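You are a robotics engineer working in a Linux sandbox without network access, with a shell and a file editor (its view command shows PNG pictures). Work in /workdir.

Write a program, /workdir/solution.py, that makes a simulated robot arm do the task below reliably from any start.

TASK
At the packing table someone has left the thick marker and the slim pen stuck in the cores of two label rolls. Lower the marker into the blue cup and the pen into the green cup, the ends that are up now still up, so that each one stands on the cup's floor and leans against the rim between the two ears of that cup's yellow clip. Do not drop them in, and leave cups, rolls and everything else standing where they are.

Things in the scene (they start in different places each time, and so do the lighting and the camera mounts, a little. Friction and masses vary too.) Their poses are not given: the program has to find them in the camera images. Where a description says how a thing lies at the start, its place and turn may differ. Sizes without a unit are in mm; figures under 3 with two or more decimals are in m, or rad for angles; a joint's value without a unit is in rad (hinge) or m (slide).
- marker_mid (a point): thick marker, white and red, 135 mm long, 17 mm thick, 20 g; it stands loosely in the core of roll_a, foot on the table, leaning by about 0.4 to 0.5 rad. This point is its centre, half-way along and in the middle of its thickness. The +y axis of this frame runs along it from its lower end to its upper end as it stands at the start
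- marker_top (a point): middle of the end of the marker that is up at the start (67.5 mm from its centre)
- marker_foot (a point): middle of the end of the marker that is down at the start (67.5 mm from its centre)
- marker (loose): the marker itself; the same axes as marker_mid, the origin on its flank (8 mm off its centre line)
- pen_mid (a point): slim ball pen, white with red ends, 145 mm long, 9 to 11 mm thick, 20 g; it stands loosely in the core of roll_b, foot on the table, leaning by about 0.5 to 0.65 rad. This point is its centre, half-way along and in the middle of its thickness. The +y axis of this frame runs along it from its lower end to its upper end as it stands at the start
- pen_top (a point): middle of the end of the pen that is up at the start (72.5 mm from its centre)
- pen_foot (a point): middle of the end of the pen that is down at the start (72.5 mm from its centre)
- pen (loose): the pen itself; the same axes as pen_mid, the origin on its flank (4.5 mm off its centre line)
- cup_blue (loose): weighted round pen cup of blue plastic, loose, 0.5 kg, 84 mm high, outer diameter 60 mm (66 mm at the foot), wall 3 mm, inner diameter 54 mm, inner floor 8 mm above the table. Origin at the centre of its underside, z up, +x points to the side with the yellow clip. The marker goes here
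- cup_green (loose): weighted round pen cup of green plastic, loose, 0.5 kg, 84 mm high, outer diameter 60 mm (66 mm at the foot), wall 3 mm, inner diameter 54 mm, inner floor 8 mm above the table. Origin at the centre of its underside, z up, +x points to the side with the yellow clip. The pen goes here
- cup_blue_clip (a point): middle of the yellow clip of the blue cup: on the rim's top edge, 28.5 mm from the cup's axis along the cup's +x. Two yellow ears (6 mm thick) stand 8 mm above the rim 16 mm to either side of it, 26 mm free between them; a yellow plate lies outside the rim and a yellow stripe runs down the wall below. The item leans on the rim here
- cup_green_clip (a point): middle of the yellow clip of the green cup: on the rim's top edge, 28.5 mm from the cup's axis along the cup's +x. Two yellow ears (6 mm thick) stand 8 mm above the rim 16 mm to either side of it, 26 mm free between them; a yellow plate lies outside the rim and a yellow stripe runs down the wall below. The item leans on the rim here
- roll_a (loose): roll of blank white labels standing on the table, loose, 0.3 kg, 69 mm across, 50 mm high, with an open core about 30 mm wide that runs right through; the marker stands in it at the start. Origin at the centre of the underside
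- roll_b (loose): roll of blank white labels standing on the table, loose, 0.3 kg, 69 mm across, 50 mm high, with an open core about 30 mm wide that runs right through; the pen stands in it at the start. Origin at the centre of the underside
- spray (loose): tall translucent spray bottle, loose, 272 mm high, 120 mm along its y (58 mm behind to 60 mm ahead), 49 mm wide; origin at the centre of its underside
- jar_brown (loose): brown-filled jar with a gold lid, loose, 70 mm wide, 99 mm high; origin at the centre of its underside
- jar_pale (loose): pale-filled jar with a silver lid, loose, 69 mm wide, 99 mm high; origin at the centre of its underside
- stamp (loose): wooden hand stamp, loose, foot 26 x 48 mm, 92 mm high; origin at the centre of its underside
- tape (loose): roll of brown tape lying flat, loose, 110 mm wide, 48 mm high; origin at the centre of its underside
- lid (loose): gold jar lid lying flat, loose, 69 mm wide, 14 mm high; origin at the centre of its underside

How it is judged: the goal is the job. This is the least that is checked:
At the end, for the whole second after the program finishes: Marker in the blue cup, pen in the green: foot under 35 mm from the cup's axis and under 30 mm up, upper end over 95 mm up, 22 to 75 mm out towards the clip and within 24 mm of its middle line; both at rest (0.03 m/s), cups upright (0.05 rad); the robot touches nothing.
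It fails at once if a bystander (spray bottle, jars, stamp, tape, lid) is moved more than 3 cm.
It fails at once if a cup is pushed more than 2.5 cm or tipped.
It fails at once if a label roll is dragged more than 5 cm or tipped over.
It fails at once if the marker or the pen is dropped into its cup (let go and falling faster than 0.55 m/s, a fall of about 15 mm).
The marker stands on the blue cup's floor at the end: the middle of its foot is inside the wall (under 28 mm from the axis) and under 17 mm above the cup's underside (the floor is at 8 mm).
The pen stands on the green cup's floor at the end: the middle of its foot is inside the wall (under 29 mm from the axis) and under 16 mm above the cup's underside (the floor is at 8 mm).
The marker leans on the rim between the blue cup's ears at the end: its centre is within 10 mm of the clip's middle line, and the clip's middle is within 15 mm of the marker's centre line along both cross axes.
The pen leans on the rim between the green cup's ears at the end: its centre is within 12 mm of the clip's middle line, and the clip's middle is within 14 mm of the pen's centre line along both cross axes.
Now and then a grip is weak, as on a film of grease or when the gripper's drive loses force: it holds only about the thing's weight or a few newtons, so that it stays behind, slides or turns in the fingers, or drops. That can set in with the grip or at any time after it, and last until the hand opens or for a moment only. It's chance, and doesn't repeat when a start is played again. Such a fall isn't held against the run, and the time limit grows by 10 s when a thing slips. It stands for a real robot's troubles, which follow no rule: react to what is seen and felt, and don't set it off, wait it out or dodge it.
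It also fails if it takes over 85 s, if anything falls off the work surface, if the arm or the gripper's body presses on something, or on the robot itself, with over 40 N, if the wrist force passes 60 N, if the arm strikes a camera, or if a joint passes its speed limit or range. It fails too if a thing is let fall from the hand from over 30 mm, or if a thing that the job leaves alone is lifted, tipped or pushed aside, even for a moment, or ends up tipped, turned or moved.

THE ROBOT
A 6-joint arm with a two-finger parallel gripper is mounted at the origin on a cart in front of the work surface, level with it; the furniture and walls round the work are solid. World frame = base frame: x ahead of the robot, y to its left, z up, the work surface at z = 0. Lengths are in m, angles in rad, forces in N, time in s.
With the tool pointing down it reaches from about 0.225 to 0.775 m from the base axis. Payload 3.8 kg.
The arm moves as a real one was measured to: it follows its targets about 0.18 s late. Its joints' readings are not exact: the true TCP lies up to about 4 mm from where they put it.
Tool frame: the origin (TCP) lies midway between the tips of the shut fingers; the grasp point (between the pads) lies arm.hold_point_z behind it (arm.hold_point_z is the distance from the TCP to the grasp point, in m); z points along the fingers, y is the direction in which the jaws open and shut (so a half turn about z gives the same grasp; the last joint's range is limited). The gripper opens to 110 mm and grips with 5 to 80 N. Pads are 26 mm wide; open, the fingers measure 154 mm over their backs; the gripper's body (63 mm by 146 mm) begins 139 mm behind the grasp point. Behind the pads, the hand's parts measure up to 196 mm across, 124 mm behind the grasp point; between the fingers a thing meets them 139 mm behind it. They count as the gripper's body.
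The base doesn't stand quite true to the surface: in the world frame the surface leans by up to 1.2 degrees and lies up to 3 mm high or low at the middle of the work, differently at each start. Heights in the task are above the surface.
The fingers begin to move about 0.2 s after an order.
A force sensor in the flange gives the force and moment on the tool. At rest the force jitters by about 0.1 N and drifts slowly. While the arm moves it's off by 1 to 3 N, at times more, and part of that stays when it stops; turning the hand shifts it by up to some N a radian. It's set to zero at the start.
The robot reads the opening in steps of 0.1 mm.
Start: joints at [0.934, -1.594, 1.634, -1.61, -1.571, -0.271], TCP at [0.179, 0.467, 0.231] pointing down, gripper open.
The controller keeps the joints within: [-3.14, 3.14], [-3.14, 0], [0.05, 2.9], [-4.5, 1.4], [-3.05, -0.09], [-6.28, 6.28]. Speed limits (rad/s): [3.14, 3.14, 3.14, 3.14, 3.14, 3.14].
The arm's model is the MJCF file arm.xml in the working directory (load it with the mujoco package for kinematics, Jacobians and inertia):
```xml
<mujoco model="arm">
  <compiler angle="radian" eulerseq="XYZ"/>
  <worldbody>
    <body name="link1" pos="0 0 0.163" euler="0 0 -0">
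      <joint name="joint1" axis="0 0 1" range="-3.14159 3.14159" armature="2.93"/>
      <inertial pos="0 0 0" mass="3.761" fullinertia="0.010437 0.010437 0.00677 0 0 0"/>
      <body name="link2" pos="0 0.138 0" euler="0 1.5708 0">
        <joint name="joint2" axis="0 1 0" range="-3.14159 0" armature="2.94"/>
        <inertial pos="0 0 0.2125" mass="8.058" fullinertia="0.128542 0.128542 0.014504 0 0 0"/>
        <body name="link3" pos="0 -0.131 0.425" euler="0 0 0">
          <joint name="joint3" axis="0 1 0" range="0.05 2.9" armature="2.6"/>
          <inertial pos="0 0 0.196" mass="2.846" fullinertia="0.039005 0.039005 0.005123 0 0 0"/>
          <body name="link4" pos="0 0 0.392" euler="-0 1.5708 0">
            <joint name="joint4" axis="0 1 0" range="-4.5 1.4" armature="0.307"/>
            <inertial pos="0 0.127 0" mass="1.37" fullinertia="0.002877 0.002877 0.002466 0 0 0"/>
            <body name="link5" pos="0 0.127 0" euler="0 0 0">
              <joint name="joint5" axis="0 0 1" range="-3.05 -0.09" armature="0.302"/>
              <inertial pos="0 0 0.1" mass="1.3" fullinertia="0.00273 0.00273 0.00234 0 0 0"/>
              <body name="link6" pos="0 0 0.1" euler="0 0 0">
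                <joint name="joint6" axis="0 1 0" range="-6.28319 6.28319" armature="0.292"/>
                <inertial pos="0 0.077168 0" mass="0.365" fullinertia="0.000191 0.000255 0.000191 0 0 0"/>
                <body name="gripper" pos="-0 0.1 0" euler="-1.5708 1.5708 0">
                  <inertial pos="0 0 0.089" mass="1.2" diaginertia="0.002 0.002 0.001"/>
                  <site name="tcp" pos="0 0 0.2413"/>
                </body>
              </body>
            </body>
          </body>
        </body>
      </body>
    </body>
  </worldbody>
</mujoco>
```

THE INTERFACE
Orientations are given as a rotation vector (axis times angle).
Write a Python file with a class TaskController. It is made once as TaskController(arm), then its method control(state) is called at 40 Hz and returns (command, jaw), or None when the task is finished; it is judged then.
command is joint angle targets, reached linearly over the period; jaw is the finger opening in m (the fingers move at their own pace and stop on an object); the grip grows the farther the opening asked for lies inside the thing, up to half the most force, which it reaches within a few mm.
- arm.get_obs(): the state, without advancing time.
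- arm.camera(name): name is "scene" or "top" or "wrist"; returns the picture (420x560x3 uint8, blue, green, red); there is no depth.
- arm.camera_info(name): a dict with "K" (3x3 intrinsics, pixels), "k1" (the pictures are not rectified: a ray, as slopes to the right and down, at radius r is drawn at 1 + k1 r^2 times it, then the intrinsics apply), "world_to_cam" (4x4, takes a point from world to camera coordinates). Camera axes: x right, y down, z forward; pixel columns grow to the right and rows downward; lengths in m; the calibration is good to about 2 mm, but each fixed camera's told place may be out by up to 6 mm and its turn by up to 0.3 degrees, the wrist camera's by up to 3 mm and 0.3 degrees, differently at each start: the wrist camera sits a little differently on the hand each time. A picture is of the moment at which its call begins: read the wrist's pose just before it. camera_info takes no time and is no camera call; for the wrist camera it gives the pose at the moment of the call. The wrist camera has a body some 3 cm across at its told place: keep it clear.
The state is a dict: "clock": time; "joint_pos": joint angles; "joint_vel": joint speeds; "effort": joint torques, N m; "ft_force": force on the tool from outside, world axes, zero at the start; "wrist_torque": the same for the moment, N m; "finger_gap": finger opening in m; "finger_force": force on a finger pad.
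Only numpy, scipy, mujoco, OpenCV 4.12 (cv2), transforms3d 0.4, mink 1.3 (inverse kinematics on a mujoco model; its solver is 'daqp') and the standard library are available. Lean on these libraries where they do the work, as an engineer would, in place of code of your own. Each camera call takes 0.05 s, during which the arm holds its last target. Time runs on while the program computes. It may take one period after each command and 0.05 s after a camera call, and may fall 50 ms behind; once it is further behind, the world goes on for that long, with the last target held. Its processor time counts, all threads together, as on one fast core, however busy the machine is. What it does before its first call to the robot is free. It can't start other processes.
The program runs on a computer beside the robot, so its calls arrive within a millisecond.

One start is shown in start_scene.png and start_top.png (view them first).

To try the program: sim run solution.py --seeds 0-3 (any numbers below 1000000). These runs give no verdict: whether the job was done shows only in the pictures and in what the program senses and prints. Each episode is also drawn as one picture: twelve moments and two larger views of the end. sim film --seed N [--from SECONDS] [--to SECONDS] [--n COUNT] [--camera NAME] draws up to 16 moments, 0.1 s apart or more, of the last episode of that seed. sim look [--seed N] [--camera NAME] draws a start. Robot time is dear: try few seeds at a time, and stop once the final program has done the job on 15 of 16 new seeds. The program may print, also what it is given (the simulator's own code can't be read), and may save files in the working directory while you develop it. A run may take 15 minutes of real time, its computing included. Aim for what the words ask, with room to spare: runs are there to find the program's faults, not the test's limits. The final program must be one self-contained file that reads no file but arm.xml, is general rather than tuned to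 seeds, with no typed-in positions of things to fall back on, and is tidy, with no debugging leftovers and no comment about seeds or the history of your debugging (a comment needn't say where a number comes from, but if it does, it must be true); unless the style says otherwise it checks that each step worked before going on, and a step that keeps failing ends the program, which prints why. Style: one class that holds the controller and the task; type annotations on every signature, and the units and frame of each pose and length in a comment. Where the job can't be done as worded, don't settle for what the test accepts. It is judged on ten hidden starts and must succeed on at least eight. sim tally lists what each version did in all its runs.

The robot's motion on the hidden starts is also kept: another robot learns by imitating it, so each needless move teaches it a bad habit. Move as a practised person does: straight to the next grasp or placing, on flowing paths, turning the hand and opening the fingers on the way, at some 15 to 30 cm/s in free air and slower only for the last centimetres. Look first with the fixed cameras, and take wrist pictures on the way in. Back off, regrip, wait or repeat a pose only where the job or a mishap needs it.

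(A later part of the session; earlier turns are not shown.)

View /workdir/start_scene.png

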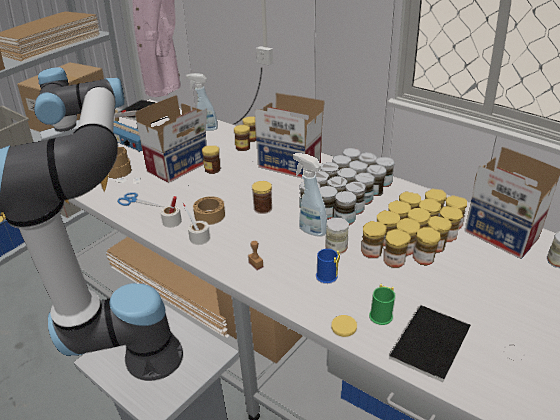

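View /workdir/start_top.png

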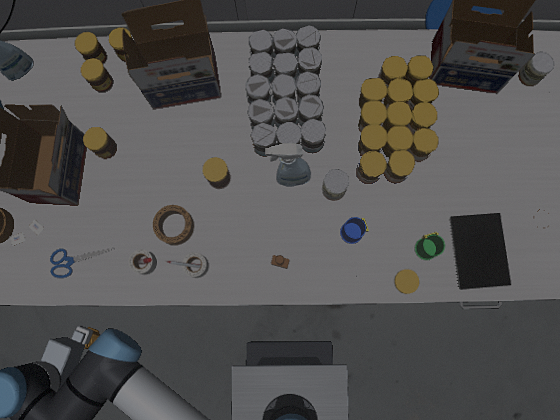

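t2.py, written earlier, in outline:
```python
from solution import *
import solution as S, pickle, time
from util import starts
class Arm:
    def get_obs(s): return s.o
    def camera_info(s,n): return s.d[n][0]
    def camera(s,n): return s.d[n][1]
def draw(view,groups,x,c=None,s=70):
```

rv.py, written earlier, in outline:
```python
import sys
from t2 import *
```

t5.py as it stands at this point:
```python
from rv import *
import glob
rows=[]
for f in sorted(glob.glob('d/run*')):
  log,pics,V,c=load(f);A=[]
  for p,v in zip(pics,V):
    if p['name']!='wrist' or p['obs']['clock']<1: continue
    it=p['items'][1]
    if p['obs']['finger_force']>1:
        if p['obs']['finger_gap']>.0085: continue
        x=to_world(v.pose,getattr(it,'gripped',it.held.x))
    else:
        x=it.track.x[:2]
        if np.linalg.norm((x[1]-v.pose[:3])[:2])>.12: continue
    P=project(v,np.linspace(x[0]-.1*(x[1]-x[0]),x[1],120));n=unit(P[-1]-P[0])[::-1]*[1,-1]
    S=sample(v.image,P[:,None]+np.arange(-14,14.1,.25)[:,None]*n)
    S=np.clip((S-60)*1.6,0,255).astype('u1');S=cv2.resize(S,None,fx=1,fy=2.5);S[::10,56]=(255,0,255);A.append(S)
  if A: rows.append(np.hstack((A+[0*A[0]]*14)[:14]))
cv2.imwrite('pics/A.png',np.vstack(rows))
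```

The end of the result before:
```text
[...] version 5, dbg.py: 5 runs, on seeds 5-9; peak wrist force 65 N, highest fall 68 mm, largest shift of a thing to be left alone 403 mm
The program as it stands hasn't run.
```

```bash
cd /workdir; cat > t7.py <<'E'
from t2 import *
import glob
np.set_printoptions(precision=2,suppress=True,linewidth=190)
D=starts();T=[]
for f in sorted(glob.glob('lk/*.png')):
    d=dict(D[0]);d['top']=(D[0]['top'][0],cv2.imread(f));D.append(d)
for k,d in enumerate(D):
    a=Arm();a.d=d;a.o=d['obs'];c=TaskController(a);c.state=a.o;c.base=c.hand_pose()
    print(k if k<12 else k+88,end=' ')
    try:
        c.survey();t=time.process_time();o=c.best_order();print(c.spray,'%.2f'%(time.process_time()-t),end=' ')
        for it in o:
            ob=c.obstacles(it,it is o[1]);g=c.choose_grip(it,ob);pp=matching_poses(g.held,it.track.x[:2],g.roll)[0]
            _,turn,roll=c.choose_release(it,g.held,ob);pl=matching_poses(g.held,c.release_line(it,turn),roll)[0]
            H=hand_points(.04);up=np.outer(np.linspace(0,.1,6),shift(UP))
            print('|',it.name[0],'%.2f'%g.cost,'turn' if turn else '','tilt %.2f %.2f'%(np.hypot(*pp[4:]),np.hypot(*pl[4:])),'room %d %d'%tuple(1e3*clearance(to_world(p+up,H),ob).min() for p in(pp,pl)),end=' ')
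    except RuntimeError as e: print('FAIL',e,end='')
    print()
    v=c.first_view;im=cv2.resize(np.clip(v.image,0,255).astype('u1'),None,fx=2,fy=2);P=lambda p:tuple((project(v,p)*2+.5).round().astype(int))
    for cup in c.cups.values(): cv2.line(im,P(cup.track.x[0]+.084*UP),P(cup.track.x[0]+.084*UP+.06*bearing(cup.heading)),(0,0,255))
    for it,col in zip(c.items,((255,0,0),(0,140,0))):
        if hasattr(it,'track'): x=it.track.x;cv2.line(im,P(x[1]),P(1.5*x[1]-.5*x[0]),col,2)
    sp=c.spray
    for z in(0,.272): cv2.polylines(im,[(project(v,Rotation.from_rotvec(sp[2]*UP).apply([[.025,.06,z],[-.025,.06,z],[-.025,-.058,z],[.025,-.058,z]])+np.r_[sp[:2],0])*2).round().astype('i4')],True,(255,0,255))
    cv2.putText(im,str(k if k<12 else k+88),(230,590),0,.6,(0,0,0),2);T.append(im[260:600,220:920])
sheet(T[12:30],3,'pics/A.png');sheet(T[30:]+[T[8]],3,'pics/B.png')
E
python t7.py
cat > t8.py <<'E'
from rv import *
import glob,copy
np.set_printoptions(precision=1,suppress=True,linewidth=190)
for f in sorted(glob.glob('d/run*')):
  log,pics,V,c=load(f);print(f)
  for p,v in zip(pics,V):
    if p['name']=='wrist' and p['obs']['finger_force']>1:
        k=int(p['obs']['finger_gap']<.0085);it=c.items[k];I=p['items'][k];h=I.gripped if hasattr(I,'gripped') else I.held.x;c.state=p['obs']
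        ax=unit(h[1]-h[0]);piv=h[0]+ax*it.grip
        print('%.2f'%p['obs']['clock'],it.name[0],end=' ')
        for a,sl in((0,0),(.25,0),(.1,0),(0,.012)):
            g=piv+Rotation.from_rotvec([0,-a,0]).apply(h-piv+ax*sl);it.gripped=it.held=g;t=time.process_time();r=c.seen_slip(v,it);print(r if r is None else (r-h)[0]*1e3,end=' ')
        print(round(time.process_time()-t,3))
E
python t8.py
```

View /workdir/pics/A.png

View /workdir/pics/B.png

```text
0 [ 0.67 -0.   -0.12] 0.02 | p 0.01  tilt 0.08 0.00 room 36 7 | m 0.00  tilt 0.04 0.00 room 44 8 
1 [ 0.68 -0.02 -0.03] 0.02 | m 0.00  tilt 0.04 0.00 room 35 8 | p 0.01  tilt 0.08 0.00 room 36 7 
2 [ 0.66 -0.01  0.01] 0.05 | m 0.00  tilt 0.01 0.00 room 43 8 | p 0.05  tilt 0.12 0.20 room 36 5 
3 [ 0.68 -0.03 -0.05] 0.05 | m 0.00  tilt 0.02 0.00 room 42 8 | p 0.13  tilt 0.26 0.20 room 2 5 
4 [0.69 0.01 0.01] 0.01 | m 0.00  tilt 0.01 0.00 room 43 8 | p 0.00  tilt 0.05 0.00 room 39 7 
5 [ 0.67  0.05 -0.2 ] 0.06 | p 0.39  tilt 0.12 0.38 room 36 -1 | m 0.00  tilt 0.04 0.00 room 44 8 
6 [0.69 0.01 0.12] 0.02 | p 0.01  tilt 0.11 0.00 room 34 7 | m 0.00  tilt 0.01 0.00 room 43 8 
7 [ 0.67 -0.   -0.13] 0.04 | p 0.02  tilt 0.08 0.09 room 36 2 | m 0.26  tilt 0.40 0.00 room 0 8 
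8 [ 0.68 -0.01 -0.11] 0.02 | p 0.01  tilt 0.08 0.00 room 36 7 | m 0.01  tilt 0.08 0.00 room 38 8 
9 [ 0.7  -0.01 -0.02] 0.06 | p 0.20  tilt 0.12 0.38 room 36 1 | m 0.00  tilt 0.01 0.00 room 43 8 
10 [ 0.65 -0.04 -0.12] 0.01 | m 0.00  tilt 0.04 0.00 room 44 8 | p 0.00  tilt 0.05 0.00 room 10 7 
11 [ 0.67  0.01 -0.19] 0.02 | p 0.02  tilt 0.08 0.09 room 36 0 | m 0.00  tilt 0.04 0.00 room 39 8 
100 [0.7  0.04 0.09] 0.01 | p 0.00  tilt 0.05 0.00 room 39 7 | m 0.00  tilt 0.04 0.00 room 24 8 
101 [ 0.69 -0.02  0.03] 0.05 | m 0.00  tilt 0.05 0.00 room 40 8 | p 0.06  tilt 0.15 0.20 room 12 5 
102 [ 0.71 -0.03 -0.01] 0.06 | m 0.05  tilt 0.05 0.17 room 40 4 | p 0.06  tilt 0.15 0.20 room 37 5 
103 [ 0.66  0.01 -0.05] 0.01 | m 0.00  tilt 0.01 0.00 room 43 8 | p 0.01  tilt 0.08 0.00 room 36 7 
104 [ 0.71 -0.01  0.04] 0.01 | m 0.00  tilt 0.02 0.00 room 42 8 | p 0.02  tilt 0.13 0.00 room 9 7 
105 [ 0.72 -0.01  0.12] 0.01 | m 0.00  tilt 0.01 0.00 room 36 8 | p 0.01  tilt 0.08 0.00 room 36 7 
106 [0.28 0.72 0.77] 0.02 | m 0.00  tilt 0.05 0.00 room 40 8 | p 0.01  tilt 0.08 0.00 room 36 7 
107 [ 0.67 -0.02 -0.04] 0.01 | p 0.03  tilt 0.13 0.09 room 34 5 | m 0.00  tilt 0.05 0.00 room 40 8 
108 [ 0.7  -0.   -0.08] 0.02 | m 0.00  tilt 0.02 0.00 room 42 8 | p 0.01  tilt 0.08 0.00 room 36 7 
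109 [0.65 0.06 0.37] 0.01 | p 0.01  tilt 0.08 0.00 room 36 7 | m 0.00  tilt 0.01 0.00 room 43 8 
110 FAIL the marker is not to be seen in its roll
111 FAIL the spray bottle is not to be seen
112 [ 0.67 -0.01 -0.13] 0.02 | m 0.00  tilt 0.04 0.00 room 44 8 | p 0.01  tilt 0.08 0.00 room 36 7 
113 [0.7  0.   0.29] 0.01 | m 0.00  tilt 0.01 0.00 room 22 8 | p 0.00  tilt 0.05 0.00 room 39 7 
114 [ 0.67 -0.04  0.12] 0.02 | m 0.01  tilt 0.09 0.00 room 40 8 | p 0.01  tilt 0.08 0.00 room 36 7 
115 [ 0.7  -0.   -0.04] 0.02 | p 0.01  tilt 0.08 0.00 room 34 7 | m 0.00  tilt 0.01 0.00 room 43 8 
116 [ 0.65  0.05 -0.08] 0.01 | m 0.00  tilt 0.02 0.00 room 42 8 | p 0.01  tilt 0.11 0.00 room 34 7 
117 [ 0.7  -0.02 -0.85] 0.01 | p 0.01  tilt 0.08 0.00 room 36 7 | m 0.00  tilt 0.01 0.00 room 43 8 
118 [0.69 0.03 0.29] 0.01 | m 0.00  tilt 0.01 0.00 room 43 8 | p 0.01  tilt 0.08 0.00 room 36 7 
119 [0.7  0.04 0.23] 0.01 | p 0.01  tilt 0.08 0.00 room 36 7 | m 0.00  tilt 0.04 0.00 room 35 8 
120 [0.69 0.03 0.02] 0.01 | m 0.00  tilt 0.04 0.00 room 44 8 | p 0.01  tilt 0.08 0.00 room 17 7 
121 [0.67 0.06 0.15] 0.01 | p 0.01  tilt 0.08 0.00 room 36 7 | m 0.00  tilt 0.01 0.00 room 43 8 
122 [0.68 0.04 0.12] 0.01 | m 0.00  tilt 0.01 0.00 room 43 8 | p 0.02  tilt 0.13 0.00 room 34 7 
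123 [0.71 0.05 0.05] 0.04 | m 0.04  tilt 0.02 0.17 room 42 4 | p 0.00  tilt 0.05 0.00 room 39 7 
124 [ 0.64 -0.02  0.18] 0.02 | m 0.00  tilt 0.04 0.00 room 42 8 | p 0.02  tilt 0.13 0.00 room 11 7 
125 [ 0.71 -0.05  0.1 ] 0.01 | m 0.00  tilt 0.05 0.00 room 40 8 | p 0.01  tilt 0.11 0.00 room 34 7 
126 [ 0.58 -0.05 -0.13] 0.04 | p 0.05  tilt 0.12 0.20 room 36 5 | m 0.00  tilt 0.04 0.00 room 22 8 
127 [ 0.72 -0.02  0.16] 0.01 | m 0.01  tilt 0.08 0.00 room 38 8 | p 0.01  tilt 0.08 0.00 room 36 7 
128 [0.7  0.02 0.2 ] 0.01 | p 0.01  tilt 0.08 0.00 room 36 7 | m 0.00  tilt 0.01 0.00 room 43 8 
129 [0.7  0.06 0.14] 0.01 | m 0.00  tilt 0.04 0.00 room 33 8 | p 0.00  tilt 0.05 0.00 room 39 7 
130 [ 0.7   0.04 -0.27] 0.02 | p 0.00  tilt 0.05 0.00 room 39 7 | m 0.00  tilt 0.01 0.00 room 43 8 
131 [0.72 0.01 0.25] 0.04 | p 0.05  tilt 0.12 0.20 room 36 5 | m 0.00  tilt 0.04 0.00 room 37 8 
132 [ 0.6   0.08 -0.92] 0.02 | m 0.01  tilt 0.09 0.00 room 1 8 | p 0.01  tilt 0.08 0.00 room 36 7 
133 [0.26 0.75 0.14] 0.01 | m 0.00  tilt 0.02 0.00 room 42 8 | p 0.01  tilt 0.08 0.00 room 36 7 
134 [ 0.68 -0.03  0.06] 0.02 | p 0.01  tilt 0.08 0.00 room 36 7 | m 0.00  tilt 0.02 0.00 room 42 8 
135 [ 0.69 -0.01 -0.23] 0.01 | m 0.00  tilt 0.05 0.00 room 40 8 | p 0.00  tilt 0.05 0.00 room 39 7 
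136 [ 0.71 -0.    0.1 ] 0.01 | m 0.00  tilt 0.01 0.00 room 43 8 | p 0.00  tilt 0.05 0.00 room 39 7 
137 [0.71 0.03 0.07] 0.06 | m 0.17  tilt 0.04 0.33 room 35 1 | p 0.00  tilt 0.05 0.00 room 39 7 
138 [0.68 0.06 0.47] 0.02 | p 0.01  tilt 0.08 0.00 room 36 7 | m 0.01  tilt 0.08 0.00 room 38 8 
139 [ 0.68 -0.01 -0.23] 0.02 | p 0.01  tilt 0.08 0.00 room 36 7 | m 0.00  tilt 0.04 0.00 room 44 8 
d/run_0.277_-0.018.pk
5.83 p [-7.   0.  -6.2] [-7.   0.  -6.2] None [  0.7   0.  -15.5] 0.015
6.17 p [-9.8  0.  -9.1] [-9.8  0.  -9.1] None [  0.7   0.  -15.5] 0.014
6.47 p [-9.8  0.  -9.1] [-9.8  0.  -9.1] None [  0.7   0.  -15.5] 0.013
6.72 p None [-0.9  0.  -0.7] None [ -3.5   0.  -11.2] 0.019
6.97 p None [-7.   0.  -6.2] None [  0.7   0.  -15.5] 0.018
13.95 m None [-6.1  0.  -3. ] None [-2.8  0.  -1.3] 0.015
14.30 m None [-2.5  0.  -1.2] [-2.5  0.  -1.2] [-2.8  0.  -1.3] 0.013
14.60 m None [-2.5  0.  -1.2] None [-2.8  0.  -1.3] 0.012
14.85 m None [-2.5  0.  -1.2] [-2.5  0.  -1.2] [-2.8  0.  -1.3] 0.011
15.10 m None [-2.5  0.  -1.2] [-2.5  0.  -1.2] [-2.8  0.  -1.3] 0.011
d/run_0.286_0.015.pk
d/run_0.289_-0.005.pk
5.80 p None [-0.  0. -0.] None [ -1.4   0.  -14.7] 0.01
6.15 p [-10.5   0.   -6.4] [-10.5   0.   -6.3] None [ -1.4   0.  -14.7] 0.01
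6.45 p [-10.5   0.   -6.4] [-10.5   0.   -6.3] None [ -1.4   0.  -14.7] 0.01
6.70 p [-10.5   0.   -6.4] [-10.5   0.   -6.3] None [ -1.4   0.  -14.7] 0.013
6.95 p [-10.5   0.   -6.4] [-10.5   0.   -6.3] None [ -1.4   0.  -14.7] 0.01
12.55 m None [1.  0.  0.5] [1.  0.  0.5] [-0.2  0.  -6.7] 0.01
12.90 m None [-2.5  0.  -1.2] [-2.5  0.  -1.2] [-2.8  0.  -1.4] 0.01
13.20 m None [1.  0.  0.5] [1.  0.  0.5] [-0.2  0.  -6.7] 0.01
13.45 m None [1.  0.  0.5] [1.  0.  0.5] [-0.2  0.  -6.7] 0.008
13.70 m None [1.  0.  0.5] [1.  0.  0.5] [-0.2  0.  -6.7] 0.009
d/run_0.292_0.011.pk
6.28 p [-14.2   0.   -5. ] [-12.6   0.  -12.2] [-12.7   0.  -12.2] [ -2.2   0.  -18.4] 0.012
6.63 p None [-12.6   0.  -12.2] [-12.7   0.  -12.2] [ -2.2   0.  -18.4] 0.014
6.93 p [-9.9  0.  -9.2] [-9.9  0.  -9.2] None [ -2.2   0.  -18.4] 0.013
7.18 p [-4.   0.  -3.5] [-19.9   0.  -11.4] None [ -2.2   0.  -18.4] 0.013
7.43 p None None [-15.3   0.  -15.2] [ -2.2   0.  -18.4] 0.014
d/run_0.304_-0.017.pk
5.04 p None [-3.6  0.  -2. ] [-3.6  0.  -2. ] [ -1.4   0.  -14.7] 0.01
5.39 p None [-3.6  0.  -2. ] [-3.6  0.  -2. ] [-0.9  0.  -7.4] 0.011
5.69 p None [ 0.  0. -0.] [ 0.  0. -0.] [ -1.4   0.  -14.7] 0.012
5.94 p None [ 0.  0. -0.] [ 0.  0. -0.] [ 0.  0. -0.] 0.012
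6.19 p None [ 0.  0. -0.] [ 0.  0. -0.] [ 0.  0. -0.] 0.011
13.69 m None [-6.   0.  -3.1] None [-2.8  0.  -1.4] 0.011
14.04 m None [-2.5  0.  -1.3] [-2.5  0.  -1.3] [-2.8  0.  -1.4] 0.01
14.34 m None [-2.5  0.  -1.3] [-2.5  0.  -1.3] [-2.8  0.  -1.4] 0.009
14.59 m None [-2.5  0.  -1.3] [-2.5  0.  -1.3] [-2.8  0.  -1.4] 0.01
14.84 m None [-6.   0.  -3.1] None [-2.8  0.  -1.4] 0.01
d/run_0.319_0.011.pk
8.08 m None [-5.6  0.  -2.6] None [-3.6  0.  -8.3] 0.009
8.53 m None [-5.6  0.  -2.6] None [-3.6  0.  -8.3] 0.016
8.88 m [-5.6  0.  -2.6] [-5.6  0.  -2.6] [-5.6  0.  -2.6] [-3.6  0.  -8.3] 0.014
9.18 m None [-5.6  0.  -2.6] None [-3.6  0.  -8.3] 0.01
9.48 m [-5.6  0.  -2.6] [-5.6  0.  -2.6] None [-3.6  0.  -8.3] 0.01
9.78 m None [-5.6  0.  -2.6] None [-3.6  0.  -8.3] 0.011
10.96 m [-5.6  0.  -2.6] [-5.6  0.  -2.6] None [-3.6  0.  -8.3] 0.01
16.68 p [-5.7  0.  -3.1] [-5.7  0.  -3.1] [-5.7  0.  -3.1] [-3.2  0.  -8.6] 0.011
17.13 p [-5.7  0.  -3.1] [-5.7  0.  -3.1] [-5.7  0.  -3.1] [-3.2  0.  -8.6] 0.01
17.48 p None [-5.7  0.  -3.1] None [ -0.2   0.  -13.8] 0.01
17.78 p None [-2.1  0.  -1.1] None [ -0.2   0.  -13.8] 0.01
18.08 p None [-1.1  0.   6.2] None [ -0.2   0.  -13.8] 0.01
18.38 p None [-1.1  0.   6.2] [-1.1  0.   6.2] [ -0.2   0.  -13.8] 0.012
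19.58 p None [-2.1  0.  -1.1] [-2.1  0.  -1.1] [ -3.7   0.  -15.9] 0.01
```

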